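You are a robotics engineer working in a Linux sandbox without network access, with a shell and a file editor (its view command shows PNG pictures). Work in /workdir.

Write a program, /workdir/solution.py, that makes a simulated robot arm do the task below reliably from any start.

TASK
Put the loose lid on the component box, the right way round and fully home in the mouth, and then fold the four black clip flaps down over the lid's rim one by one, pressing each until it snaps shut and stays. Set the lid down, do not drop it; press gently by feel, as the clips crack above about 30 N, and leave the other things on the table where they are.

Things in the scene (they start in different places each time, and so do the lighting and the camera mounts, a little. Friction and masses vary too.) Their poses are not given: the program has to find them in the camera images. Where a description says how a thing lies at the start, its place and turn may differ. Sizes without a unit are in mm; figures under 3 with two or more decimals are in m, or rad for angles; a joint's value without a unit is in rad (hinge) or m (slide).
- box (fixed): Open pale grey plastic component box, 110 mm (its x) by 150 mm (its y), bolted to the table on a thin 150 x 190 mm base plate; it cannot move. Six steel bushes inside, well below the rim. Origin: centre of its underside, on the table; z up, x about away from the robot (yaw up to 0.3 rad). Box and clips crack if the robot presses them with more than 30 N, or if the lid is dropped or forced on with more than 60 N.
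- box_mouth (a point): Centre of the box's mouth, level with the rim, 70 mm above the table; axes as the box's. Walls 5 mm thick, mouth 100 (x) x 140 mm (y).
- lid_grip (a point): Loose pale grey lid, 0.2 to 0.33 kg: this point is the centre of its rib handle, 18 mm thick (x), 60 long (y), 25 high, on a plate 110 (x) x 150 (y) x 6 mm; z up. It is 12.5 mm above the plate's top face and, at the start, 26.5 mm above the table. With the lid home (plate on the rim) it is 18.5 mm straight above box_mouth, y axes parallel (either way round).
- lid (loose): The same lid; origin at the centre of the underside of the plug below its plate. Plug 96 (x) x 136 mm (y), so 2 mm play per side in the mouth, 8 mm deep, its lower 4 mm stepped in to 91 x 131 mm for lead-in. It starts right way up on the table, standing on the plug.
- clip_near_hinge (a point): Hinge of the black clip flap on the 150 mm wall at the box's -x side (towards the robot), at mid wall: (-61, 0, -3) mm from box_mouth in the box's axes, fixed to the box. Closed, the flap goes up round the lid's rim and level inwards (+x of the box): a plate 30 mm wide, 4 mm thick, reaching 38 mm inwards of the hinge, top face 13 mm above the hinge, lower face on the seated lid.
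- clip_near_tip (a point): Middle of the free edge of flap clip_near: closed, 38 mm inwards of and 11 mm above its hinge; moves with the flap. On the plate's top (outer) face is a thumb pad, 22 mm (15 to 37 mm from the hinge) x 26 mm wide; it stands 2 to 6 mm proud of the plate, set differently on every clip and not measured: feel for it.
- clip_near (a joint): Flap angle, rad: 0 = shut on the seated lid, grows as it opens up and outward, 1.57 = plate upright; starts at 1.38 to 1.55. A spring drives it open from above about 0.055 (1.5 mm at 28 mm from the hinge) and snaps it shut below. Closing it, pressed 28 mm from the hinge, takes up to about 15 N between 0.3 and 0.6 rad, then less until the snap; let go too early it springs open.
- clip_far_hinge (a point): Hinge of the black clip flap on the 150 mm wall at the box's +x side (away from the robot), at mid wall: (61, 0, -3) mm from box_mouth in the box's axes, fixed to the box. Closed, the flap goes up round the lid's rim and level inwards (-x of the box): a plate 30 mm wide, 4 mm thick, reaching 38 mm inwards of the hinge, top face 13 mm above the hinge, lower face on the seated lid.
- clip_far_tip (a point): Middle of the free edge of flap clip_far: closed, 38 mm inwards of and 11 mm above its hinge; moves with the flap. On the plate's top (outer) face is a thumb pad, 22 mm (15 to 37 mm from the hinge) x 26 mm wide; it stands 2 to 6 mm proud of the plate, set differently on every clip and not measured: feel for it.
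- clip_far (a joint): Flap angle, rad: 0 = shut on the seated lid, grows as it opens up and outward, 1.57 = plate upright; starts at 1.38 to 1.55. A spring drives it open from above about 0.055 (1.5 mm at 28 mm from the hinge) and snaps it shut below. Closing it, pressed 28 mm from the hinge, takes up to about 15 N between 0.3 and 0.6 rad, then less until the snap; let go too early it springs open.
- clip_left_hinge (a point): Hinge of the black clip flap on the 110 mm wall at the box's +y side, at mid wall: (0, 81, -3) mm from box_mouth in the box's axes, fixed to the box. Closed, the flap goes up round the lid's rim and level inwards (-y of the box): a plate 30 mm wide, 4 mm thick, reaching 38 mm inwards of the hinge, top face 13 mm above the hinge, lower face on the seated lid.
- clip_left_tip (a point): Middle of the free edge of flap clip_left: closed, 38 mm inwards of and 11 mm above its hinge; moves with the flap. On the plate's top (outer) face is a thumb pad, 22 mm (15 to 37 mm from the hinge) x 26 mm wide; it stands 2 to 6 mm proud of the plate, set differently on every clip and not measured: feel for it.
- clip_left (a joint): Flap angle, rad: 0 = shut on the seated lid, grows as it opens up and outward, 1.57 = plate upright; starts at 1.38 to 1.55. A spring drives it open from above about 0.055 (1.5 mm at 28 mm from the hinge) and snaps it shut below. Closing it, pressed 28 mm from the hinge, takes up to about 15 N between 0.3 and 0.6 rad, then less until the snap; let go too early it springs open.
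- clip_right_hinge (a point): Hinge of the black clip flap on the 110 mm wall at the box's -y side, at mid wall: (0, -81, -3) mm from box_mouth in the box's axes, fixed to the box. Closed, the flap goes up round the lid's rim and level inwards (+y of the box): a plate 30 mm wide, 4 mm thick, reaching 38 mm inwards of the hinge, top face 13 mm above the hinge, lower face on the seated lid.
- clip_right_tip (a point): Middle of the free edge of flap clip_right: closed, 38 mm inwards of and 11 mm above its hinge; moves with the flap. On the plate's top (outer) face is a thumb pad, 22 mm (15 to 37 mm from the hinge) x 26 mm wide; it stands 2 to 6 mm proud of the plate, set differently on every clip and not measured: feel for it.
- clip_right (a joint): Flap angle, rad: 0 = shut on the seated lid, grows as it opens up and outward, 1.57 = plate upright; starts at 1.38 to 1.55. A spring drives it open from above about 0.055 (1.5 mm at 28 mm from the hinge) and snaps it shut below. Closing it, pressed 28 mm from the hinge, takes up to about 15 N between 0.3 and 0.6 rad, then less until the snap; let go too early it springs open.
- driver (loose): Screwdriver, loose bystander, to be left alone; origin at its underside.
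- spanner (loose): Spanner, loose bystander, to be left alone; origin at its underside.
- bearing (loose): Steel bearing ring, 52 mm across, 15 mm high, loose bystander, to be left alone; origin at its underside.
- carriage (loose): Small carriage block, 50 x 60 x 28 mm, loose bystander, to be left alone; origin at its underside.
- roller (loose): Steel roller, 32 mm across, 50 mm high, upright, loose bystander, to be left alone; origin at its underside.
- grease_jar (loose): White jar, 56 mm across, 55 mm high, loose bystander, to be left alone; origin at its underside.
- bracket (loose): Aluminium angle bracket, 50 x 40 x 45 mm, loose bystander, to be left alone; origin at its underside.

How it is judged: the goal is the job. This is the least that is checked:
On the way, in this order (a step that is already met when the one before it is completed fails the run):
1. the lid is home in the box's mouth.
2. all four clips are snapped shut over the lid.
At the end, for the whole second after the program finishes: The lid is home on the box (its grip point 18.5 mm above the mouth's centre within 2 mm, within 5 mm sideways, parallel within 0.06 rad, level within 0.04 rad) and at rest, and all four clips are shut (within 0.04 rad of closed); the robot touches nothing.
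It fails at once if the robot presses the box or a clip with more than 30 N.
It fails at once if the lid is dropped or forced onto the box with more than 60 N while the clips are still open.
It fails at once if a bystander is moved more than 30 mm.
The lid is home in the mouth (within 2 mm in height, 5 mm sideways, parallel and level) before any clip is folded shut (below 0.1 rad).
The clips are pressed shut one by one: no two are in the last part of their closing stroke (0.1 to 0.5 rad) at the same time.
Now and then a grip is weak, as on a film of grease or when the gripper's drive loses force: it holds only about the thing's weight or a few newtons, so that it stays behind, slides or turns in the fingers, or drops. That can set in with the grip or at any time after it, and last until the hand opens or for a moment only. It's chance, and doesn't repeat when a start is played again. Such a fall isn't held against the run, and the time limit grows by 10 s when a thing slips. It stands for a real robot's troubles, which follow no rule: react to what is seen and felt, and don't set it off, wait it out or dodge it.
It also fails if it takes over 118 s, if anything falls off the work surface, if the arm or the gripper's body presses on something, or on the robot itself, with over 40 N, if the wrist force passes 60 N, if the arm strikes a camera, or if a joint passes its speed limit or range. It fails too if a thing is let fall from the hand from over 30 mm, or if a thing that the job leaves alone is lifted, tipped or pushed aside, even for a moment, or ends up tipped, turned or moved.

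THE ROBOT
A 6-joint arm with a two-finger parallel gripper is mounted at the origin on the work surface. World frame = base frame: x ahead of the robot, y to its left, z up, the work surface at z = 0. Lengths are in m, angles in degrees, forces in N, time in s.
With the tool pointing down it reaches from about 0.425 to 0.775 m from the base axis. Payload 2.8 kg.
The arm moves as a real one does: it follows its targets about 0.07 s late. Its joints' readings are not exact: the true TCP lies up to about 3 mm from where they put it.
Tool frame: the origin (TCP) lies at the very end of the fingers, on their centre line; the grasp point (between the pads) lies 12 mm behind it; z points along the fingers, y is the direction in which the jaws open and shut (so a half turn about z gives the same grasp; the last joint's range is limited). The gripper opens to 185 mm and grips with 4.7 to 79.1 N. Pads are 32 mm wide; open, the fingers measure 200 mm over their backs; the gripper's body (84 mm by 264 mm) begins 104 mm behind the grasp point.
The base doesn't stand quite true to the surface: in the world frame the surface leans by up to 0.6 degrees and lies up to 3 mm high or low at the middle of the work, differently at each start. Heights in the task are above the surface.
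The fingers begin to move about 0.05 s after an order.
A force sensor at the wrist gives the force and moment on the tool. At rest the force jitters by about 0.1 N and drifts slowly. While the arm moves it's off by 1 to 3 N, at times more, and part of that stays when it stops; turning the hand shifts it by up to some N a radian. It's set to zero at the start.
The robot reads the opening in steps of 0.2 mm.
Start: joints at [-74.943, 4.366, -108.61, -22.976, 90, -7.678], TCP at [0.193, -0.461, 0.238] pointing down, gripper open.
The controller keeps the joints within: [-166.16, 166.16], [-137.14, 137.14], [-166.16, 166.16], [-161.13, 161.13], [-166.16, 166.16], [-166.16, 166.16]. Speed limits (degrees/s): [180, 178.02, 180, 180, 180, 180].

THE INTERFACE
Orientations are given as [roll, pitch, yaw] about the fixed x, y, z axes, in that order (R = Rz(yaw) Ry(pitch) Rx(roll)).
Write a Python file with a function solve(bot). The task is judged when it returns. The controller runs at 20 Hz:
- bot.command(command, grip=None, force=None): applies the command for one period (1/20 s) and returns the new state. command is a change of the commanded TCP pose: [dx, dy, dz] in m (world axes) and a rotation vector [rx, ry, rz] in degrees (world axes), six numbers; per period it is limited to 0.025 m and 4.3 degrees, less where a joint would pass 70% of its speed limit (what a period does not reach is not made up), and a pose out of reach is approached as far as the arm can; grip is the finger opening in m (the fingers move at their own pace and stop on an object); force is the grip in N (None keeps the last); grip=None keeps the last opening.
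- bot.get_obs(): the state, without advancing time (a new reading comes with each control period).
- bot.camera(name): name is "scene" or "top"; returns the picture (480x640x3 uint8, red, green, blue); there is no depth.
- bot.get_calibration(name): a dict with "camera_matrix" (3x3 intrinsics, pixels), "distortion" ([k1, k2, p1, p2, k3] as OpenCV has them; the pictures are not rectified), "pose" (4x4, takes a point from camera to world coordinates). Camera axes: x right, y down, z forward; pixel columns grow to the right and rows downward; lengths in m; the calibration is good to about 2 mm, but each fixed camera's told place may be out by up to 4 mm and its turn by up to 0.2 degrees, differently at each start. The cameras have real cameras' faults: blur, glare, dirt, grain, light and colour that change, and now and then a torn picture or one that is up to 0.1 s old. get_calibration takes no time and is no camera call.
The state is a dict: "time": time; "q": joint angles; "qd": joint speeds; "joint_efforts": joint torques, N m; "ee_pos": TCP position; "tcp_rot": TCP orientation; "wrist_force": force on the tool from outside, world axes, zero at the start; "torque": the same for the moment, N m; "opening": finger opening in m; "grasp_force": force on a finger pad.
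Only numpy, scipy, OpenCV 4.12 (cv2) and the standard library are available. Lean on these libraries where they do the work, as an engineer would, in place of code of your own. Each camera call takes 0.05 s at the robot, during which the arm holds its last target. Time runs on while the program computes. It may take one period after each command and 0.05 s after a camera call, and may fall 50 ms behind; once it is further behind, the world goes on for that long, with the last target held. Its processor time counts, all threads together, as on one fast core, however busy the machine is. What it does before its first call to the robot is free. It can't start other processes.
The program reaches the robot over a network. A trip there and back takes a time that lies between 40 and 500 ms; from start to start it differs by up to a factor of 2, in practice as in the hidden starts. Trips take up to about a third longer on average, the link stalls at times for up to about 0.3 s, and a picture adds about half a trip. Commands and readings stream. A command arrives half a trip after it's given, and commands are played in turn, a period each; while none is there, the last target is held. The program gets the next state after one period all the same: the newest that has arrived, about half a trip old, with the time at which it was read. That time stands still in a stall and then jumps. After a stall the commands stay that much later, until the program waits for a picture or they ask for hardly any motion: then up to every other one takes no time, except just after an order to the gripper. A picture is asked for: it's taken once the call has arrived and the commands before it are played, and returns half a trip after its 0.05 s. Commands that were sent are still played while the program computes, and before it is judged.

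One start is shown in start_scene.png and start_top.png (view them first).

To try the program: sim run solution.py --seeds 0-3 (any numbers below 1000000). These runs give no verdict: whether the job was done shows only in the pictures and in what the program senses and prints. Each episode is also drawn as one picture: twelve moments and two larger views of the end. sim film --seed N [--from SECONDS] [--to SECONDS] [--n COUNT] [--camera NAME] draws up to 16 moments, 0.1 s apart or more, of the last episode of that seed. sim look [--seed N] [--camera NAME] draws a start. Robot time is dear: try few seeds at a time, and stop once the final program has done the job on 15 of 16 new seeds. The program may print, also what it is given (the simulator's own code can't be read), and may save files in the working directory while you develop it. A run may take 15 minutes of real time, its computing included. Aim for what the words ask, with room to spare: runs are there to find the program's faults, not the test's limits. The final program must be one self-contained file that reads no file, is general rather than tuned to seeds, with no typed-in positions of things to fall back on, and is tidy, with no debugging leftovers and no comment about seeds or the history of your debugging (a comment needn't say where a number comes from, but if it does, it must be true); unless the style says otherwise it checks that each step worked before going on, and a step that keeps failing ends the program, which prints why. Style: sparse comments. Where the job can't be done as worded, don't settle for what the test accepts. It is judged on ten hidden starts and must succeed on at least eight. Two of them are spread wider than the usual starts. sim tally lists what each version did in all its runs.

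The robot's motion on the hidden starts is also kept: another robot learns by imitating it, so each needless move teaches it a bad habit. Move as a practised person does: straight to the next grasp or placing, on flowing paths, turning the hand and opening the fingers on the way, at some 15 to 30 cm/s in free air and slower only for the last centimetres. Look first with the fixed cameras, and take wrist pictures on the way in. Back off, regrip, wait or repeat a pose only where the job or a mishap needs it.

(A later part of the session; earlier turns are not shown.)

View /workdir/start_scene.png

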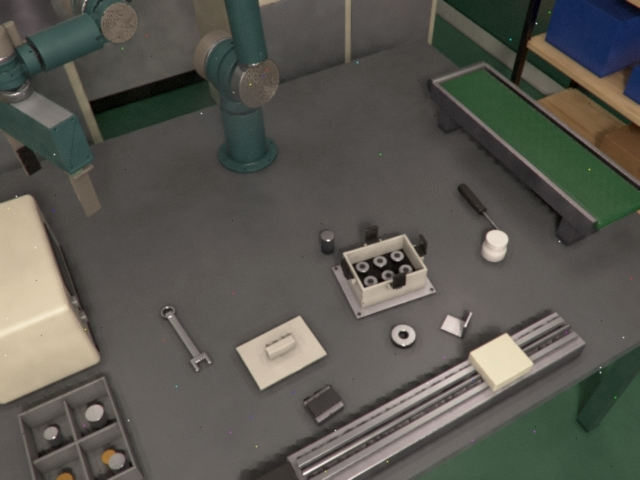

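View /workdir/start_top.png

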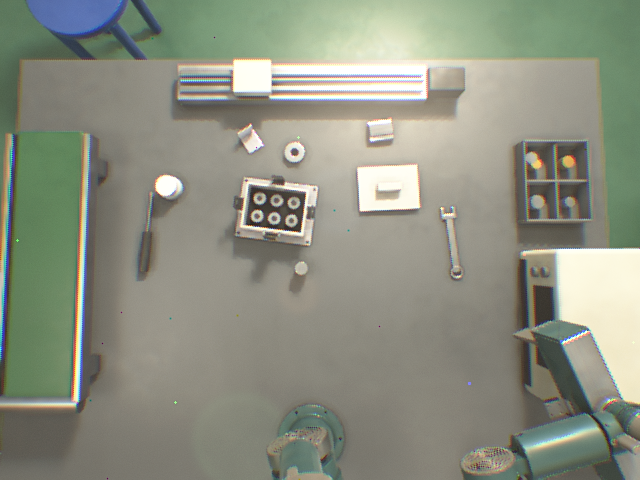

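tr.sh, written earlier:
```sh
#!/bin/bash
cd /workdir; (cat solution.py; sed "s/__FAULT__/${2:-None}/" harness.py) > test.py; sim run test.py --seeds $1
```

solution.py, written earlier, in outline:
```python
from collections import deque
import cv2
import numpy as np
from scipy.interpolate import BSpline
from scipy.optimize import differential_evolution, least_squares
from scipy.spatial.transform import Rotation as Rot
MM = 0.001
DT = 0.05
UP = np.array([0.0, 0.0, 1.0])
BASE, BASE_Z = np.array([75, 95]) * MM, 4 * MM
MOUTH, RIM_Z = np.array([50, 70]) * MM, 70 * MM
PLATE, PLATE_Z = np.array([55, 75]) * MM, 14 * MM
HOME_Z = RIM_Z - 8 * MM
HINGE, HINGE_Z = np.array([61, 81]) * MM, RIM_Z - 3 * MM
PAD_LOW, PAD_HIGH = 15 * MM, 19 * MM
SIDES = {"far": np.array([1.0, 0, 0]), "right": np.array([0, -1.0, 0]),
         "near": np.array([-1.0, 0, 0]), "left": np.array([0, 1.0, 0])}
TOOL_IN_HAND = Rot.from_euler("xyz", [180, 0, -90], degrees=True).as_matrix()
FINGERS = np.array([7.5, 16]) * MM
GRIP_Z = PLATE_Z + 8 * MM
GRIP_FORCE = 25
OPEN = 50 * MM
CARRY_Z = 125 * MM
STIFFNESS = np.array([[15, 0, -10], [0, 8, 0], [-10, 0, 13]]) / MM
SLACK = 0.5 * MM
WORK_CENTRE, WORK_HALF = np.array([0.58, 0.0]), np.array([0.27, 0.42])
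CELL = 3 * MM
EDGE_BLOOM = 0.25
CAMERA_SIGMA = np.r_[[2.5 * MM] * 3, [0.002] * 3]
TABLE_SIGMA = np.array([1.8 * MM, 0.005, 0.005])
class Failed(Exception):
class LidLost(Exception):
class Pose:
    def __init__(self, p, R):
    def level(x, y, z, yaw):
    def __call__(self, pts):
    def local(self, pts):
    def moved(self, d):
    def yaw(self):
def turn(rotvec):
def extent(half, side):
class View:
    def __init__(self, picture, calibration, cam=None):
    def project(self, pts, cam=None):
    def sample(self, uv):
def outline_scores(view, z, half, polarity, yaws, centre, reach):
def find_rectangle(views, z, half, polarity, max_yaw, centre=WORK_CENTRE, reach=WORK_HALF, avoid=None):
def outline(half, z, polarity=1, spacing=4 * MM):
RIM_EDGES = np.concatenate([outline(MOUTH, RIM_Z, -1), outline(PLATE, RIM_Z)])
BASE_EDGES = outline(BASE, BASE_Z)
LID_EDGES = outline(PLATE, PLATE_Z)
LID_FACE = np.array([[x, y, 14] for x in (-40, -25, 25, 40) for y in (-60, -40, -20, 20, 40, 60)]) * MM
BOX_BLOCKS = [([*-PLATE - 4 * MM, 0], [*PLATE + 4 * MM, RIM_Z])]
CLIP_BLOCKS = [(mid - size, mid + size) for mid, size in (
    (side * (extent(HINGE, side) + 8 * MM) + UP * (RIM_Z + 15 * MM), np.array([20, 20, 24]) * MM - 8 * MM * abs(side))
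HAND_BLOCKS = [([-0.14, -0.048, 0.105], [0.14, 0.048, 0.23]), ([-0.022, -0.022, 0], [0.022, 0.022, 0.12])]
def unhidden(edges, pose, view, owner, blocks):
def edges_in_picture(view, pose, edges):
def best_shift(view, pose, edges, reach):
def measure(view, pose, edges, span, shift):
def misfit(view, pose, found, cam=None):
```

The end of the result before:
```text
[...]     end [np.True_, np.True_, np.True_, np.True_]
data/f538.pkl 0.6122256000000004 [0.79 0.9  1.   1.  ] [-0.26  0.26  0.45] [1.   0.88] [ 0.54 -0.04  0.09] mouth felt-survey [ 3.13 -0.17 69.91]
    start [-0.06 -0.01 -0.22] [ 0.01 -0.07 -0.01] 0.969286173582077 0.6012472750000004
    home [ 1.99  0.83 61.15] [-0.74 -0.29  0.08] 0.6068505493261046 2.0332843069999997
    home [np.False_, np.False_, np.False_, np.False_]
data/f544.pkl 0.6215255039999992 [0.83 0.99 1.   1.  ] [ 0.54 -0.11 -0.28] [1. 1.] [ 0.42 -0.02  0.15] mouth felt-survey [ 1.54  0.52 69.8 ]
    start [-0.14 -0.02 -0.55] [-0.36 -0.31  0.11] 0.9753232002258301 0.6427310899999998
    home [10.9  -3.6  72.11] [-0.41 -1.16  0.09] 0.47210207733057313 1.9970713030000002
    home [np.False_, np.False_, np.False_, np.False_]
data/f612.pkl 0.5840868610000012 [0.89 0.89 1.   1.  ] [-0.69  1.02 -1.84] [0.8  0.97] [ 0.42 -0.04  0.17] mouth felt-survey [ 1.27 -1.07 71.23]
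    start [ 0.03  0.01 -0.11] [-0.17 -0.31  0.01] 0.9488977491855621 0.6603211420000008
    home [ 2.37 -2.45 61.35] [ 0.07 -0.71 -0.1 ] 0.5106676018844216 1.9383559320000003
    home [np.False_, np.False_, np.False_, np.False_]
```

```bash
cd /workdir; ./tr.sh 0-3
```

```text
seed 0: ran (45.69 s, 0.4 s of it while the program computed)
  peaks (forces smoothed over 0.04 s; joint_speed as a share of its limit): {'wrist_N': 15.49, 'joint_speed': 0.37}
  printed:
      survey box [538.57 212.     2.03] -17 lid [ 457.92 -160.45   -0.67] -11 [0.79 0.9  1.   1.  ]
      fit_held_lid [-3.33  1.02 -0.22] [ 0.62 -0.04  0.12] [0.91 0.88]
      lower touch 1.30 end [0.54 0.52 0.91] t=11.6
      feel_wall 460.05183496094276
      feel_wall -456.06788758505326
      feel_wall 359.35991800203664
      feel_wall -355.3463235951252
      lower touch -1.56 end [ 0.25  0.31 -1.76] t=21.3
      work_in True t=21.3
    DONE
      pads [20.7  20.59 20.82 18.52] [['l', 11, 55], ['l', 7, 35], ['b', 10, 43], ['b', 15, 53], ['b', 11, 59], ['b', 12, 47]] file 53857
seed 1: ran (44.18 s, 0.38 s of it while the program computed)
  peaks (forces smoothed over 0.04 s; joint_speed as a share of its limit): {'wrist_N': 12.5, 'joint_speed': 0.29}
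  printed:
      survey box [ 612.69 -165.81   -3.59] 15 lid [463.67 274.62  -1.9 ] -4 [0.89 0.89 1.   1.  ]
      fit_held_lid [ 2.1  -0.47 -3.64] [-0.37  0.04  0.09] [0.8  0.97]
      lower touch -1.32 end [ 0.49 -0.73 -1.51] t=14.9
    DONE
      pads [19.84 20.74 21.66 19.12] [['l', 9, 73], ['b', 14, 44], ['b', 12, 45], ['b', 12, 56], ['b', 12, 155]] file 61269
seed 2: ran (40.16 s, 0.31 s of it while the program computed)
  peaks (forces smoothed over 0.04 s; joint_speed as a share of its limit): {'wrist_N': 16.35, 'joint_speed': 0.26}
  printed:
      survey box [544.52 207.93   0.  ] -14 lid [ 630.58 -162.99   -2.68] 0 [0.83 0.99 1.   1.  ]
      fit_held_lid [-0.98 -0.07 -1.05] [ 0.39 -0.02  0.12] [1. 1.]
      lower touch 0.36 end [0.41 0.82 0.08] t=13.2
    DONE
      pads [18.49 20.5  18.88 17.98] [['l', 7, 69], ['b', 10, 55], ['b', 17, 50], ['b', 15, 83], ['b', 12, 58]] file 54452
seed 3: ran (41.88 s, 0.4 s of it while the program computed)
  peaks (forces smoothed over 0.04 s; joint_speed as a share of its limit): {'wrist_N': 15.01, 'joint_speed': 0.3}
  printed:
      survey box [ 520.15 -187.62   -2.73] 3 lid [455.07 224.13  -2.58] -8 [0.91 1.   1.   1.  ]
      fit_held_lid [ 2.54 -1.58 -3.35] [-0.14 -0.04  0.25] [1. 1.]
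      lower touch -2.46 end [ 0.83 -0.38 -2.48] t=14.9
    DONE
      pads [18.67 16.56 16.94 18.33] [['l', 8, 81], ['b', 12, 48], ['b', 12, 73], ['b', 12, 81], ['b', 15, 47]] file 52015
seed 0 drawn, picture: /workdir/pics/film_19_0.png
seed 1 drawn, picture: /workdir/pics/film_19_1.png
seed 2 drawn, picture: /workdir/pics/film_19_2.png
seed 3 drawn, picture: /workdir/pics/film_19_3.png
4 run
```

```bash
cd /workdir; cat > t7.py <<'E'
import pickle,sys,itertools
from solution import *
np.set_printoptions(precision=1,suppress=True,linewidth=200)
log,pics,cal,cams,box=pickle.load(open('data/r%s.pkl'%sys.argv[1],'rb')); box=Pose(*box)
for t,g in itertools.groupby(log,lambda l:l[0]):
    g=list(g); print('==',t,'%.1f-%.1f'%(g[0][2]['time'],g[-1][2]['time']))
    if t in sys.argv[3:]:
        for _,p,o in g[::int(sys.argv[2])]: print('  %.2f'%o['time'],box.local(p)*1e3,(o['ee_pos']-p)*1e3,o['wrist_force']@box.R,'%.1f %.1f'%(o['opening']*1e3,o['grasp_force']))
E
python3 t7.py 61269 6 lower bottom_out
```

View /workdir/pics/film_19_1.png

```text
== pick_lid 1.0-5.7
== grip_handle 5.8-6.3
== carry 6.3-8.9
== aim 8.9-9.0
== carry 9.8-10.8
== seat 10.9-11.2
== lower 11.3-14.9
  11.28 [ 2.1 -0.3 94.1] [ 0.7 -1.5  5. ] [-0.9  3.2 -2.3] 18.0 25.0
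  11.57 [ 2.1  0.  93.5] [ 0.1 -1.6  1.5] [-0.9  3.3 -2.9] 18.0 25.0
  11.88 [ 2.2  0.5 92.9] [ 0.2 -1.5  1.7] [-1.   3.2 -2.4] 18.0 25.0
  12.18 [ 2.3  0.5 91.8] [ 0.1 -0.6  1.9] [-1.1  3.2 -2.5] 18.0 25.0
  12.47 [ 2.2  0.4 90.7] [ 0.1 -0.4  1.7] [-1.1  3.3 -2.3] 18.0 25.0
  12.79 [ 2.2  0.3 90. ] [ 0.1 -0.3  1.4] [-1.2  3.5 -2.3] 18.0 25.0
  13.03 [ 2.1  0.2 89.1] [ 0.2 -0.2  1.9] [-1.1  3.4 -2.1] 18.0 25.0
  13.38 [ 2.1  0.1 88. ] [ 0.2 -0.1  1.8] [-0.9  3.5 -2.3] 18.0 25.0
  13.69 [ 2.   0.  87.2] [0.2 0.  1.5] [-0.9  3.4 -2.6] 18.0 25.0
  13.97 [ 2.  -0.1 86.4] [0.3 0.1 1.6] [-1.1  3.6 -2.7] 18.0 25.0
  14.24 [ 1.9 -0.2 85.3] [0.3 0.2 1.9] [-0.9  3.6 -2.4] 18.0 25.0
  14.56 [ 1.9 -0.3 84.4] [0.5 0.2 1.9] [-1.   4.1 -0.2] 18.0 25.0
  14.86 [ 1.9 -0.3 85.7] [ 0.7 -0.7  0.4] [-1.4  4.   4.4] 18.0 25.0
== let_go 14.9-15.2
== press_clip 15.3-18.0
== bottom_out 18.0-20.2
  18.02 [44.7  0.  91.5] [4.8 0.8 4.7] [4.7 3.6 1.8] 0.4 1.9
  18.34 [44.3  0.2 90.7] [ 0.6 -0.6  1.8] [2.9 3.  2.5] 0.4 1.6
  18.64 [43.8  0.5 89.7] [ 0.9 -0.7  2.3] [1.3 1.8 3.9] 0.4 2.0
  18.94 [43.1  0.8 88.5] [ 0.9 -1.   2.6] [1.  1.3 3.1] 0.4 1.6
  19.21 [42.7  1.  87.7] [ 0.6 -1.1  2.5] [-0.1  0.1  2.6] 0.4 1.3
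  19.52 [42.3  1.2 87. ] [ 0.5 -1.   2.3] [-2.   0.5  2.9] 0.4 1.4
  19.81 [41.5  1.6 85.5] [ 0.4 -0.7  1.7] [-1.   3.   0.2] 0.4 0.0
  20.12 [41.1  1.8 84.6] [ 0.8 -0.8  2.2] [-2.3  4.1  3.6] 0.4 1.7
== press_clip 20.2-23.1
== bottom_out 23.1-25.3
  23.12 [  2.4 -70.8  91.5] [ 1.5 -4.6  4.2] [-0.8 -0.7  1.9] 0.4 1.6
  23.39 [  1.9 -70.2  90.4] [ 0.5 -0.4  1.5] [-0.7  1.5  1.3] 0.4 0.8
  23.73 [  1.4 -69.6  89.2] [ 1.1 -0.6  2.2] [-0.6  2.   1.2] 0.4 0.7
  24.01 [  0.8 -68.9  87.9] [ 0.9 -0.4  2.1] [-0.2  3.5  0.7] 0.4 0.3
  24.34 [  0.5 -68.7  87.2] [ 0.5 -0.2  1.7] [-0.9  3.2  0.1] 0.4 0.0
  24.62 [  0.2 -68.4  86.5] [ 0.8 -0.3  2.1] [-0.9  3.4  0. ] 0.4 0.0
  24.92 [ -0.1 -68.2  85.9] [ 0.8 -0.3  2.2] [-0.9  3.5  0.2] 0.4 0.0
  25.23 [ -0.2 -68.2  85.6] [ 0.7 -0.4  2.1] [-0.9  3.4  0.7] 0.4 0.2
== press_clip 25.4-28.1
== bottom_out 28.2-30.9
  28.17 [-40.5   0.   92. ] [-6.2 -2.5  4.8] [-6.   3.5  2.4] 0.4 2.1
  28.45 [-40.2   0.2  91.5] [-0.8 -0.9  1.2] [-3.3  1.9  2.1] 0.4 1.1
  28.78 [-39.8   0.4  90.7] [-0.3 -0.7  1.6] [-2.4  2.7  1.7] 0.4 0.9
  29.09 [-39.5   0.6  90.1] [ 0.  -0.6  1.4] [-1.8  2.7  1.1] 0.4 0.6
  29.38 [-39.3   0.7  89.8] [ 0.2 -0.5  1.3] [-1.2  2.7  1.1] 0.4 0.5
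  29.68 [-39.3   0.9  89.1] [ 0.4 -0.6  1.7] [-0.7  2.4  0.8] 0.4 0.4
  29.98 [-39.3   1.   88.6] [ 0.8 -0.6  1.6] [-0.9  3.2 -0.1] 0.4 0.0
  30.28 [-39.3   1.1  88.3] [ 1.2 -0.8  1.9] [-1.   3.3  0.1] 0.4 0.0
  30.57 [-39.3   1.2  87.8] [ 0.4 -0.6  1.4] [-0.7  3.4  0.1] 0.4 0.0
  30.88 [-39.3   1.4  87.2] [ 0.3 -0.7  1.6] [-2.   4.5  3. ] 0.4 1.4
== press_clip 31.0-33.8
== bottom_out 33.8-41.5
  33.84 [ 2.4 71.4 92. ] [-0.5  3.   4.9] [-3.3  4.4 10.8] 0.4 4.7
  34.13 [ 2.2 71.2 91.5] [ 0.8 -1.1  2.6] [-2.9  2.8 10.3] 0.4 4.7
  34.41 [ 1.8 70.8 90.8] [ 1.2 -0.8  3.2] [-4.5  3.8  9.4] 0.4 4.3
  34.73 [ 1.6 70.6 90.5] [ 1.5 -1.3  3.1] [-4.4  3.7  8.8] 0.4 4.1
  35.00 [ 1.5 70.4 90.2] [ 1.7 -1.3  3.2] [-4.6  3.7  8.6] 0.4 4.0
  35.33 [ 1.3 70.3 89.9] [ 1.9 -1.4  3.3] [-5.   4.1  8.1] 0.4 3.8
  35.62 [ 1.2 70.1 89.6] [ 2.1 -1.4  3.4] [-5.3  4.4  7.8] 0.4 3.7
  35.94 [ 1.  69.9 89.3] [ 2.3 -1.4  3.5] [-5.6  4.8  7.5] 0.4 3.5
  36.23 [ 0.9 69.8 89. ] [ 2.5 -1.5  3.7] [-5.8  4.9  7. ] 0.4 3.4
  36.53 [ 0.7 69.6 88.7] [ 2.7 -1.5  3.8] [-6.1  5.2  6.5] 0.4 3.2
  36.82 [ 0.6 69.4 88.4] [ 2.8 -1.5  3.9] [-5.1  4.6  6.6] 0.4 3.3
  37.12 [ 0.4 69.3 88.1] [ 2.9 -1.5  4. ] [-4.8  4.5  6.7] 0.4 3.2
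  37.44 [ 0.3 69.1 87.8] [ 3.  -1.6  4.1] [-4.2  4.4  6.6] 0.4 3.2
  37.73 [ 0.2 68.9 87.5] [ 3.1 -1.6  4.2] [-3.6  4.3  6.6] 0.4 3.2
  38.02 [ 0.  68.8 87.2] [ 3.2 -1.6  4.3] [-3.3  4.   6.5] 0.4 3.1
  38.33 [-0.1 68.6 86.9] [ 3.3 -1.6  4.4] [-2.6  3.9  6.4] 0.4 3.1
  38.63 [-0.3 68.4 86.6] [ 3.4 -1.6  4.4] [-2.   3.7  6.2] 0.4 3.0
  38.92 [-0.4 68.3 86.3] [ 3.5 -1.6  4.5] [-1.6  3.6  6.1] 0.4 2.9
  39.24 [-0.5 68.2 86.2] [ 3.6 -1.7  4.5] [-1.2  3.5  6.2] 0.4 2.8
  39.52 [-0.6 68.1 85.8] [ 3.7 -1.5  4.8] [-1.4  3.7  5.9] 0.4 2.8
  39.84 [-0.8 67.9 85.5] [ 3.8 -1.7  4.7] [-0.2  3.3  5.7] 0.4 2.7
  40.14 [-0.9 67.7 85.3] [ 3.9 -1.7  4.7] [0.2 3.1 5.5] 0.4 2.6
  40.42 [-1.1 67.6 85. ] [ 4.  -1.7  4.8] [0.5 3.  5.3] 0.4 2.5
  40.73 [-1.2 67.4 84.7] [ 4.  -1.7  4.8] [1.7 2.1 5.5] 0.4 2.5
  41.02 [-1.4 67.2 84.4] [ 4.1 -1.7  4.9] [2.6 1.9 5.3] 0.4 2.4
  41.28 [-1.5 67.1 84.1] [ 3.7 -1.6  4.5] [2.8 0.8 5.3] 0.4 2.2
== shut_clips 41.6-42.4
```

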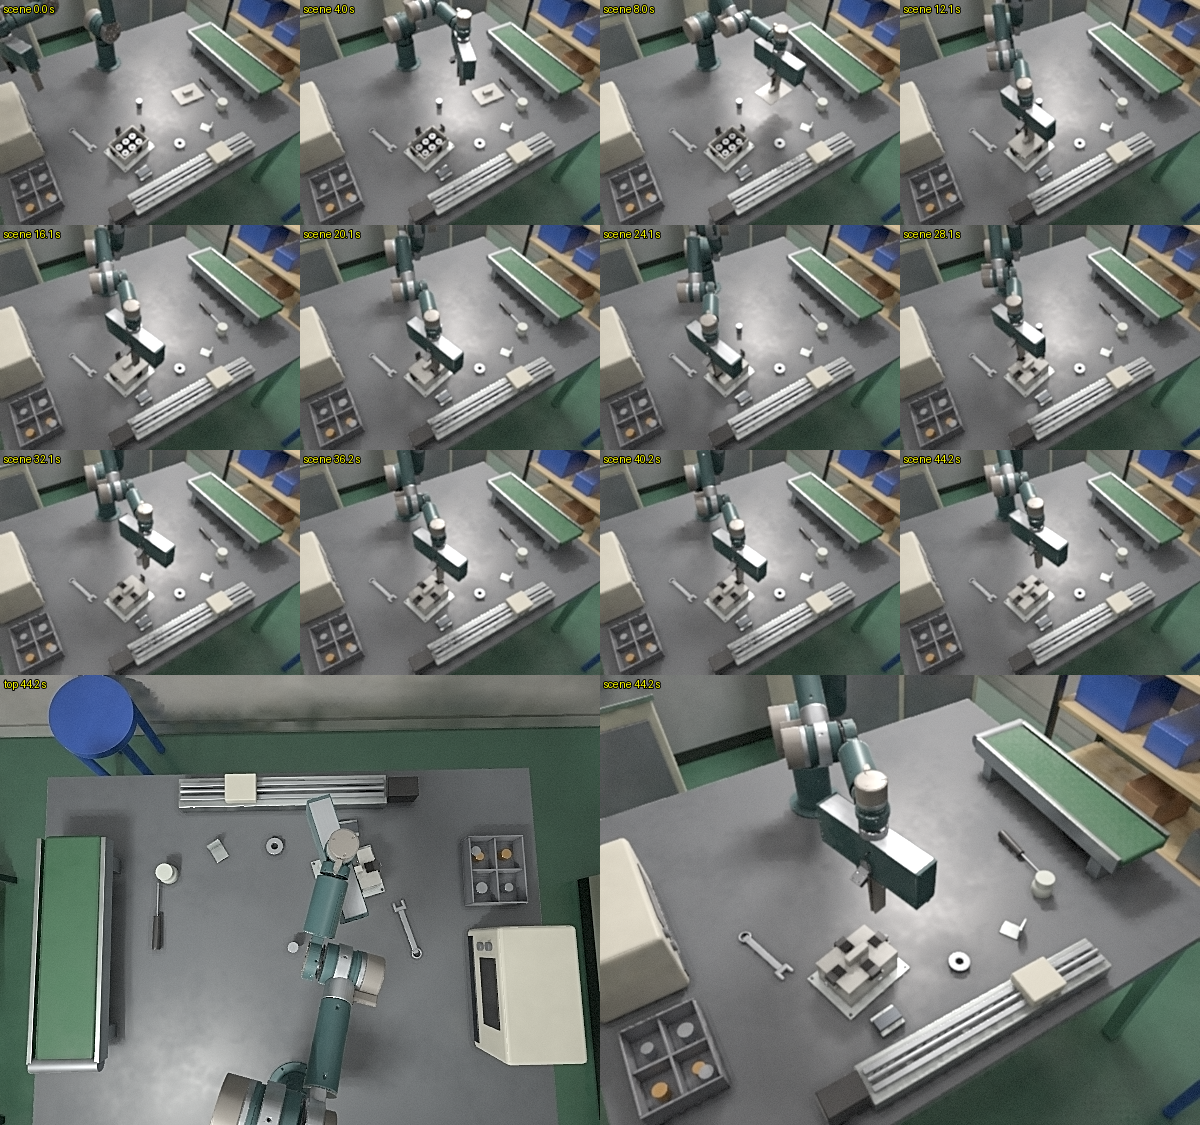

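```bash
cd /workdir; python3 t7.py 61269 2 press_clip bottom_out shut_clips| awk '$1>32.3 && $1<34.1 || $1>41 && $1<42' | grep -v ==; for f in 53857 54452 52015; do echo $f; python3 t7.py $f 5 bottom_out | grep -v '== [pgcaslw]'; done
```

```text
  32.37 [  2.4 121.3  93.9] [-3.7 17.2 22.9] [-0.6  4.7  0.3] 0.4 0.0
  32.48 [  2.4 116.6  93.7] [-5.  20.8  8.7] [-1.3  4.8 -0.9] 0.4 0.0
  32.58 [  2.4 113.   93.8] [-6.1 18.5  0.1] [-0.3  3.1 -0.9] 0.4 0.0
  32.69 [  2.4 110.5  94.2] [-5.9 12.  -2.7] [-1.6  3.1 -0.5] 0.4 0.0
  32.78 [  2.4 108.7  95.2] [-2.8  8.1 -1. ] [-1.   3.4  0.6] 0.4 0.0
  32.88 [  2.4 105.9  96.7] [-1.1  6.8 -0.9] [-0.9  3.2  1.3] 0.4 0.0
  32.97 [  2.4 101.8  98.2] [-1.8  8.2 -2.5] [-1.2  3.3  0.6] 0.4 0.0
  33.08 [ 2.4 96.7 99.2] [-3.1 11.2 -3.3] [-1.3  3.4  0.1] 0.4 0.0
  33.17 [ 2.4 91.4 99.4] [-4.1 14.2 -2.9] [-1.   3.7  0.2] 0.4 0.0
  33.26 [ 2.4 86.1 98.8] [-4.7 16.5 -1.2] [-0.6  3.5  0.6] 0.4 0.0
  33.38 [ 2.4 81.  97.3] [-4.3 15.6  2.6] [-2.   4.6 -0.8] 0.4 0.6
  33.45 [ 2.4 77.  95.5] [-4.2 16.   5.4] [-1.6  5.4  0.1] 0.4 0.8
  33.58 [ 2.4 74.1 93.8] [-2.8 11.8  6.8] [-4.6  6.9  4.5] 0.4 2.4
  33.68 [ 2.4 72.3 92.6] [-1.7  8.4  6.8] [-4.7  6.   8.6] 0.4 3.7
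  33.77 [ 2.4 71.5 92. ] [-1.   5.2  5.9] [-3.6  4.7 10.1] 0.4 4.5
  33.84 [ 2.4 71.4 92. ] [-0.5  3.   4.9] [-3.3  4.4 10.8] 0.4 4.7
  33.89 [ 2.3 71.4 91.9] [-0.   1.7  4.2] [-3.5  3.5 10.8] 0.4 4.8
  33.98 [ 2.3 71.4 91.8] [0.4 0.  3.2] [-3.1  2.7 10.5] 0.4 4.8
  41.02 [-1.4 67.2 84.4] [ 4.1 -1.7  4.9] [2.6 1.9 5.3] 0.4 2.4
  41.13 [-1.4 67.2 84.3] [ 3.9 -1.6  4.7] [2.8 1.2 5.8] 0.4 2.4
  41.22 [-1.5 67.1 84.2] [ 3.8 -1.6  4.7] [3.2 0.8 5.1] 0.4 2.4
  41.28 [-1.5 67.1 84.1] [ 3.7 -1.6  4.5] [2.8 0.8 5.3] 0.4 2.2
  41.38 [-1.6 67.  84. ] [ 2.6 -1.3  3.5] [-0.   1.5  3.5] 0.4 1.0
  41.46 [-1.6 67.  83.9] [ 1.5 -0.9  2.3] [1.3 2.  9.4] 0.4 4.4
  41.58 [-1.6 67.  84.5] [ 1.6 -0.9  1.7] [0.1 2.7 7.8] 0.4 3.7
  41.68 [-1.6 67.  89.6] [ 1.6 -0.9 -3.4] [0.1 2.9 7.7] 0.4 3.6
  41.78 [-1.7 67.  99.7] [  1.6  -0.9 -13.5] [0.2 2.7 8.3] 0.4 3.8
  41.87 [ -1.8  67.1 114.9] [  1.6  -0.9 -28.7] [0.6 2.4 8.4] 0.4 3.9
  41.98 [ -1.8  67.1 133.9] [ -1.9   0.1 -47.3] [-0.7  3.5 -1. ] 0.4 0.0
53857
== feel_wall 12.2-14.2
== feel_wall 14.8-15.9
== feel_wall 16.5-17.4
== feel_wall 17.9-18.9
== bottom_out 24.4-26.5
  24.44 [46.  -0.  91.5] [ 8.8 -3.   6.6] [ 6.7 -0.4  1.5] 0.4 1.8
  24.69 [45.7 -0.2 91. ] [ 2.3 -0.9  2.9] [ 5.4 -0.1  2.4] 0.4 1.7
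  24.93 [45.2 -0.5 90. ] [0.6 0.  2. ] [ 3.7 -0.2  1.8] 0.4 1.1
  25.18 [44.7 -0.8 89.2] [0.8 0.1 2.4] [3.1 0.5 2.4] 0.4 1.4
  25.43 [44.3 -1.  88.5] [0.6 0.2 2.4] [2.8 1.7 2. ] 0.4 1.0
  25.69 [44.1 -1.1 88.1] [0.5 0.2 2.4] [2.  1.6 2.2] 0.4 0.9
  25.78 [43.9 -1.2 87.8] [0.5 0.3 2.5] [1.5 1.9 2.4] 0.4 1.0
  26.17 [43.5 -1.6 86.8] [0.3 0.2 1.7] [ 1.6 -0.3  0.3] 0.4 0.0
  26.44 [43.1 -1.8 85.9] [0.5 0.1 1.8] [ 1.5 -0.4  2.1] 0.4 0.9
== bottom_out 29.4-32.0
  29.43 [  3.6 -70.8  91.5] [-2.6 -9.5  6. ] [ 3.1 -5.6  2.6] 0.4 2.0
  29.68 [  3.5 -70.7  91.2] [-1.  -2.5  1.6] [ 2.4 -3.7  2. ] 0.4 1.5
  29.91 [  2.9 -70.   90. ] [ 0.1 -1.2  1.8] [ 1.1 -1.9  1.2] 0.4 0.8
  30.15 [  2.8 -69.9  89.7] [ 1.  -0.6  2. ] [ 0.2 -2.4  2.1] 0.4 1.0
  30.43 [  2.7 -69.8  89.6] [ 1.4 -0.3  1.9] [ 0.7 -1.6  1.4] 0.4 0.8
  30.68 [  2.6 -69.7  89.3] [ 1.5 -0.5  2.2] [ 1.9 -0.8  2.7] 0.4 1.3
  30.94 [  2.5 -69.5  89.1] [ 1.1 -0.3  1.8] [4.3 0.4 3.6] 0.4 1.5
  31.13 [  2.3 -69.3  88.6] [ 0.4 -0.4  1.4] [3.4 0.8 2.6] 0.4 1.1
  31.44 [  1.8 -68.9  87.4] [-0.5 -0.9  1. ] [ 1.7 -0.4  0.2] 0.4 0.0
  31.63 [  1.3 -68.9  86.4] [ 0.5 -0.5  1.9] [ 1.6 -0.2  0.3] 0.4 0.0
  31.82 [  0.9 -68.9  85.6] [ 0.5 -0.5  1.9] [ 1.4 -0.8  2.1] 0.4 0.8
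== bottom_out 34.9-37.8
  34.86 [-39.3  -0.   92. ] [-7.3  1.8  5.3] [-3.7  0.3  2.3] 0.4 1.9
  35.14 [-39.   -0.2  91.5] [-1.1 -0.4  1. ] [-0.9  0.5  2.1] 0.4 1.3
  35.38 [-38.5  -0.5  90.6] [-0.2 -0.4  1.9] [-0.8 -0.5  1.9] 0.4 1.1
  35.61 [-38.3  -0.7  90.2] [ 0.4 -0.4  1.5] [-0.5 -0.4  1.5] 0.4 0.9
  35.89 [-38.1  -0.8  89.9] [ 0.6 -0.3  1.6] [-0.5 -0.3  1.5] 0.4 0.8
  36.14 [-38.   -0.9  89.6] [ 0.7 -0.3  1.5] [-0.1  0.1  1.4] 0.4 0.7
  36.38 [-37.8  -1.   89.3] [ 0.8 -0.3  1.6] [0.2 0.3 1.2] 0.4 0.6
  36.62 [-37.7  -1.1  89.1] [ 0.8 -0.3  1.7] [0.3 0.5 1.4] 0.4 0.6
  36.88 [-37.5  -1.2  88.8] [ 0.8 -0.3  1.7] [1.7 1.7 1.9] 0.4 0.8
  37.14 [-37.4  -1.3  88.6] [ 0.6 -0.5  1.4] [2.8 0.8 2.2] 0.4 0.8
  37.38 [-37.2  -1.6  87.7] [-0.4 -0.6  1.1] [ 1.8 -0.5  0.2] 0.4 0.0
  37.63 [-37.2  -1.9  86.9] [ 0.3 -0.2  1.6] [ 1.9 -0.5  0.2] 0.4 0.0
== bottom_out 40.7-43.0
  40.73 [ 3.6 71.4 92. ] [1.8 5.3 4.8] [1.5 4.9 1.5] 0.4 1.9
  40.98 [ 3.5 71.2 91.6] [0.6 0.7 2. ] [1.4 4.8 2.3] 0.4 1.9
  41.23 [ 3.  70.5 90.4] [1.1 0.6 2.7] [1.8 4.5 2.9] 0.4 2.0
  41.48 [ 2.7 70.1 89.6] [1.  0.1 2.7] [3.8 4.7 2.8] 0.4 1.9
  41.71 [ 2.4 69.7 88.9] [ 1.1 -0.2  2.8] [4.1 3.6 3. ] 0.4 2.0
  41.98 [ 2.2 69.4 88.3] [ 1.  -0.5  2.8] [5.1 2.6 3.8] 0.4 2.1
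  42.23 [ 1.7 68.8 87.2] [ 1.2 -1.1  2.2] [ 5.8 -0.6  5.3] 0.4 2.4
  42.48 [ 1.2 68.1 86. ] [ 0.4 -1.1  1.3] [ 2.9 -0.8  1.4] 0.4 0.5
  42.74 [ 0.7 67.5 84.7] [ 0.2 -0.6  1.2] [ 1.8 -0.3  0.2] 0.4 0.0
  42.98 [ 0.3 67.1 83.6] [ 0.8 -0.3  2.1] [ 1.  -0.9  3.1] 0.4 1.4
54452
== bottom_out 16.5-19.2
  16.47 [43.6 -0.  91.5] [ 5.7 -1.7  5. ] [ 4.8 -0.8  2.1] 0.4 2.0
  16.64 [43.2 -0.2 90.8] [ 1.7 -0.6  2.4] [ 3.9 -0.3  2.6] 0.4 1.9
  16.96 [42.8 -0.4 90.1] [ 0.8 -0.2  2. ] [ 2.9 -0.4  3.1] 0.4 1.9
  17.19 [42.3 -0.7 89.1] [1.1 0.  2.7] [2.7 0.2 3.2] 0.4 1.9
  17.47 [41.9 -1.  88.4] [0.8 0.1 2.6] [2.1 1.5 2.7] 0.4 1.7
  17.63 [41.7 -1.1 88.1] [0.9 0.2 2.8] [2.2 2.1 2.7] 0.4 1.6
  17.90 [41.5 -1.2 87.7] [0.5 0.2 2.4] [-0.2  3.2  4. ] 0.4 2.0
  18.22 [40.8 -1.5 86.5] [0.2 0.3 1.7] [-1.7  1.6  3.1] 0.4 1.4
  18.46 [40.2 -1.8 85.5] [0.4 0.  1.6] [-0.1 -0.1  0.6] 0.4 0.1
  18.70 [39.7 -2.2 84.3] [0.7 0.  2. ] [-0.2 -0.5  0.2] 0.4 0.0
  18.93 [39.4 -2.4 83.8] [0.5 0.  1.8] [-0.1 -0.2 -0.1] 0.4 0.2
== bottom_out 22.0-24.5
  22.04 [  1.2 -70.2  91. ] [-2.2 -9.2  6. ] [ 2.  -5.   2.7] 0.4 2.1
  22.26 [  1.  -70.1  90.7] [-1.  -2.7  1.8] [ 0.5 -3.5  2.1] 0.4 1.3
  22.50 [  0.5 -69.4  89.5] [ 0.1 -1.   1.7] [-0.7 -2.2  1.1] 0.4 0.6
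  22.82 [  0.3 -69.3  89.2] [ 1.2 -0.6  2.1] [-1.1 -2.   1.8] 0.4 0.8
  23.01 [  0.2 -69.1  89. ] [ 1.5 -0.4  2.1] [-1.1 -1.7  1.3] 0.4 0.7
  23.31 [  0.1 -69.   88.7] [ 1.5 -0.4  2.2] [ 0.9 -0.5  2.3] 0.4 1.0
  23.56 [ -0.  -68.9  88.5] [ 0.8 -0.4  1.7] [1.3 0.4 2.4] 0.4 1.0
  23.77 [ -0.5 -68.6  87.4] [ 0.1 -0.8  1.5] [-0.4 -0.5  0.3] 0.4 0.0
  24.06 [ -0.9 -68.6  86.5] [ 0.6 -0.5  2. ] [-0.1 -0.5  0.4] 0.4 0.0
  24.32 [ -1.4 -68.6  85.7] [ 0.5 -0.5  1.7] [-0.7 -1.1  1.7] 0.4 0.8
== bottom_out 27.4-31.5
  27.37 [-40.5  -0.   91. ] [-8.9  1.8  6.4] [-5.8 -0.3  2. ] 0.4 2.1
  27.60 [-40.4  -0.1  90.7] [-2.6  0.1  1.8] [-4.3  0.4  2.6] 0.4 2.0
  27.85 [-39.8  -0.5  89.7] [-0.6 -0.2  1.7] [-3.2 -0.4  2.2] 0.4 1.3
  28.12 [-39.7  -0.5  89.5] [ 0.1 -0.3  1.7] [-3.  -0.4  2.4] 0.4 1.4
  28.36 [-39.4  -0.7  89. ] [ 0.3 -0.2  1.6] [-2.4  0.3  2.4] 0.4 1.3
  28.59 [-39.3  -0.8  88.8] [ 0.4 -0.2  1.5] [-2.1  0.6  2.3] 0.4 1.3
  28.85 [-39.1  -0.9  88.5] [ 0.4 -0.1  1.6] [-1.5  1.4  2.5] 0.4 1.2
  29.12 [-39.   -1.   88.2] [ 0.5 -0.2  1.5] [-1.   1.7  2.2] 0.4 1.1
  29.35 [-38.8  -1.1  87.9] [ 0.5 -0.2  1.6] [-1.   1.4  2.5] 0.4 1.1
  29.59 [-38.7  -1.1  87.7] [ 0.6 -0.3  1.5] [-0.5  1.4  2.6] 0.4 1.1
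  29.85 [-38.5  -1.2  87.4] [ 0.6 -0.3  1.6] [-0.4  1.5  2.2] 0.4 1.0
  30.07 [-38.4  -1.3  87.2] [ 0.6 -0.3  1.6] [-0.1  1.1  1.9] 0.4 0.9
  30.35 [-38.2  -1.4  86.8] [ 0.2 -0.5  1.4] [0.9 0.5 2.3] 0.4 0.9
  30.60 [-38.   -1.8  85.9] [-0.7 -0.4  1.2] [-0.2 -0.4 -0.1] 0.4 0.0
  30.63 [-38.   -1.9  85.5] [-0.7 -0.3  1.6] [-0.6 -0.6  0. ] 0.4 0.0
  31.11 [-38.   -2.1  85. ] [ 0.4 -0.2  1.9] [-0.1 -0.7  0.3] 0.4 0.0
  31.34 [-38.   -2.3  84.4] [ 0.2 -0.2  1.6] [-0.1 -0.6  0.1] 0.4 0.0
== bottom_out 34.4-37.3
  34.40 [ 1.2 70.8 91.5] [1.9 6.5 5.8] [-1.2  3.8  3.5] 0.4 2.5
  34.61 [ 1.1 70.7 91.3] [0.7 1.1 2.4] [-1.8  2.9  4.8] 0.4 2.9
  34.90 [ 0.6 70.1 90.1] [1.  0.4 2.7] [-1.4  2.9  4.1] 0.4 2.5
  35.16 [ 0.5 69.8 89.7] [1.  0.3 2.7] [-0.2  2.4  4.8] 0.4 2.8
  35.40 [ 0.2 69.5 89. ] [ 1.1 -0.1  2.8] [1.1 2.7 4.3] 0.4 2.5
  35.64 [ 0.  69.3 88.7] [ 1.1 -0.2  2.8] [2.3 2.4 4.5] 0.4 2.6
  35.92 [-0.4 68.8 87.8] [ 1.4 -0.8  2.7] [2.5 1.1 5.2] 0.4 2.7
  36.12 [-0.6 68.5 87.2] [ 1.5 -1.   2.6] [3.  0.6 5.1] 0.4 2.6
  36.38 [-1.1 67.8 86.1] [ 1.7 -1.2  2.7] [ 3.9 -1.5  5.4] 0.4 2.6
  36.66 [-1.5 67.3 85.1] [ 0.9 -1.3  1.8] [ 1.3 -1.1  2.3] 0.4 0.9
  36.90 [-2.  66.7 83.8] [ 0.6 -0.7  1.6] [-0.1 -0.4 -0.1] 0.4 0.0
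  37.17 [-2.3 66.4 83.1] [ 0.9 -0.4  2.2] [-0.1 -0.5  2. ] 0.4 1.0
52015
== bottom_out 18.2-20.5
  18.20 [46.3  0.  92. ] [ 8.1 -0.1  6. ] [ 4.1 -1.   1.4] 0.4 1.9
  18.45 [46.2  0.1 91.7] [ 1.3 -0.5  1.9] [ 3.8 -0.7  1.9] 0.4 1.8
  18.70 [45.5  0.3 90.5] [ 0.9 -0.7  2.2] [ 2.5 -0.7  2.4] 0.4 1.8
  18.95 [45.   0.5 89.7] [ 1.  -0.8  2.6] [ 2.2 -2.3  3.1] 0.4 2.0
  19.19 [44.6  0.6 89. ] [ 0.8 -0.9  2.8] [ 2.3 -2.4  2.6] 0.4 1.8
  19.43 [44.4  0.7 88.6] [ 0.5 -1.   2.4] [-1.  -3.1  5.4] 0.4 2.7
  19.67 [43.7  0.9 87.3] [ 0.3 -1.2  2.4] [-2.9 -2.6  5.5] 0.4 2.7
  19.94 [43.1  1.2 86.1] [-0.3 -1.3  1.9] [-2.1 -1.7  2.6] 0.4 1.2
  20.18 [42.4  1.4 84.9] [-0.  -1.2  1.6] [-0.9 -0.8 -0.4] 0.4 0.0
  20.43 [41.8  1.6 83.8] [ 0.6 -1.1  2.1] [-1.5 -0.5  0.8] 0.4 0.6
== bottom_out 23.5-27.1
  23.49 [  3.3 -70.8  91.5] [ 0.4 -4.5  4.1] [-1.2 -5.1  1.6] 0.4 1.9
  23.74 [  3.2 -70.6  91.1] [ 0.7 -1.   3. ] [-1.6 -4.6  1.9] 0.4 1.8
  24.00 [  3.  -70.4  90.8] [ 0.8 -0.6  2.3] [-1.3 -1.3  5.4] 0.4 2.8
  24.23 [  2.6 -70.   89.9] [ 1.3 -0.7  2.7] [-1.5 -1.2  5.3] 0.4 2.8
  24.48 [  2.3 -69.6  89.3] [ 1.4 -0.3  2.6] [ 0.1 -0.9  5.5] 0.4 2.7
  24.74 [  2.  -69.4  88.8] [ 1.6 -0.2  2.6] [ 0.7 -0.9  5.4] 0.4 2.7
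  24.99 [  1.8 -69.1  88.3] [ 1.8 -0.1  2.7] [ 1.3 -0.5  4.9] 0.4 2.6
  25.23 [  1.6 -68.9  87.9] [1.9 0.1 2.7] [ 2.3 -0.3  4.8] 0.4 2.5
  25.50 [  1.4 -68.6  87.5] [2.  0.1 2.7] [ 2.7 -0.5  4.7] 0.4 2.4
  25.75 [  1.2 -68.4  87. ] [1.7 0.3 2.3] [3.2 0.3 4.7] 0.4 2.3
  25.99 [  0.6 -67.7  85.8] [1.4 0.2 2. ] [1.9 0.2 3.1] 0.4 1.8
  26.24 [ -0.  -67.   84.6] [ 0.9 -0.   1.7] [0.4 0.4 1.7] 0.4 0.9
  26.48 [ -0.6 -66.4  83.3] [ 0.4 -0.4  1.5] [-0.6 -0.5 -0.3] 0.4 0.0
  26.75 [ -1.1 -66.1  82.2] [ 0.7 -0.5  1.9] [-0.6 -0.6 -0.2] 0.4 0.0
  26.93 [ -1.5 -65.9  81.4] [ 0.9 -0.6  2.1] [-1.6 -0.1  2.8] 0.4 1.5
== bottom_out 29.9-33.9
  29.95 [-36.7   0.   89.4] [-4.4 -0.6  3. ] [-4.9 -2.   2.6] 0.4 2.0
  30.20 [-36.3   0.2  88.7] [-0.6 -0.5  1.1] [-3.7 -0.9  2. ] 0.4 1.4
  30.43 [-36.    0.3  88.1] [-0.2 -0.6  1.6] [-3.3 -0.8  1.9] 0.4 1.4
  30.66 [-35.7   0.4  87.6] [-0.1 -0.6  1.5] [-2.2 -1.3  2.7] 0.4 1.5
  30.89 [-35.5   0.5  87.2] [ 0.  -0.7  1.4] [-1.9 -1.3  2.4] 0.4 1.3
  31.20 [-35.3   0.6  86.9] [ 0.1 -0.7  1.4] [-1.1 -1.9  2.7] 0.4 1.4
  31.42 [-35.    0.7  86.5] [ 0.1 -0.7  1.4] [-0.4 -2.7  2.8] 0.4 1.4
  31.69 [-34.9   0.8  86.1] [ 0.2 -0.7  1.4] [-0.3 -2.8  2.5] 0.4 1.2
  31.95 [-34.6   0.9  85.7] [ 0.1 -0.6  1.3] [ 0.2 -2.2  2. ] 0.4 1.0
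  32.18 [-34.4   0.9  85.3] [-0.  -0.5  1.3] [ 0.  -1.5  1.3] 0.4 0.8
  32.45 [-34.3   1.1  84.6] [-0.1 -0.4  1.2] [-0.7 -0.9  0.2] 0.4 0.2
  32.64 [-34.3   1.2  84.1] [ 0.1 -0.6  1.6] [-0.8 -0.7 -0.1] 0.4 0.0
  32.95 [-34.3   1.3  83.8] [ 0.8 -0.8  1.6] [-0.8 -0.7  0.1] 0.4 0.0
  33.19 [-34.3   1.3  83.5] [ 1.  -1.   1.8] [-1.  -0.6 -0.2] 0.4 0.0
  33.44 [-34.3   1.4  83.3] [ 0.7 -0.8  1.5] [-0.8 -0.7 -0.3] 0.4 0.0
  33.70 [-34.3   1.5  82.7] [ 0.3 -0.6  1.5] [-0.8 -0.5 -0.1] 0.4 0.0
  33.92 [-34.3   1.6  82.4] [ 0.3 -0.7  1.5] [-3.9  0.4  4.8] 0.4 2.6
== bottom_out 36.9-39.2
  36.88 [ 3.3 68.5 89.4] [0.2 3.  4.5] [-0.3  1.4  5.5] 0.4 3.0
  37.15 [ 3.3 68.4 89.3] [ 0.4 -0.7  1.1] [1.  1.1 3.2] 0.4 1.8
  37.38 [ 2.7 67.9 88.2] [ 1.  -0.2  2.3] [-0.5  1.8  2.4] 0.4 1.4
  37.65 [ 2.6 67.7 88. ] [ 1.7 -0.8  2.2] [-1.5  1.6  2.6] 0.4 1.4
  37.88 [ 2.4 67.6 87.7] [ 1.5 -0.8  2.1] [1.7 0.4 3. ] 0.4 1.6
  38.13 [ 2.2 67.3 87.2] [ 1.  -0.8  1.9] [ 2.5 -1.4  3.9] 0.4 2.0
  38.38 [ 1.7 66.9 86.4] [ 0.6 -0.4  1.8] [ 1.6 -2.3  3.3] 0.4 1.7
  38.62 [ 1.2 66.3 85.3] [-0.6  0.5  0.7] [-0.9 -0.6 -0.1] 0.4 0.0
  38.88 [ 0.5 66.3 84.1] [ 0.5 -0.3  2. ] [-0.9 -0.6 -0. ] 0.4 0.0
  39.08 [ 0.1 66.3 83.3] [ 0.8 -0.5  2.2] [-2.2  0.6  3.9] 0.4 1.9
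```

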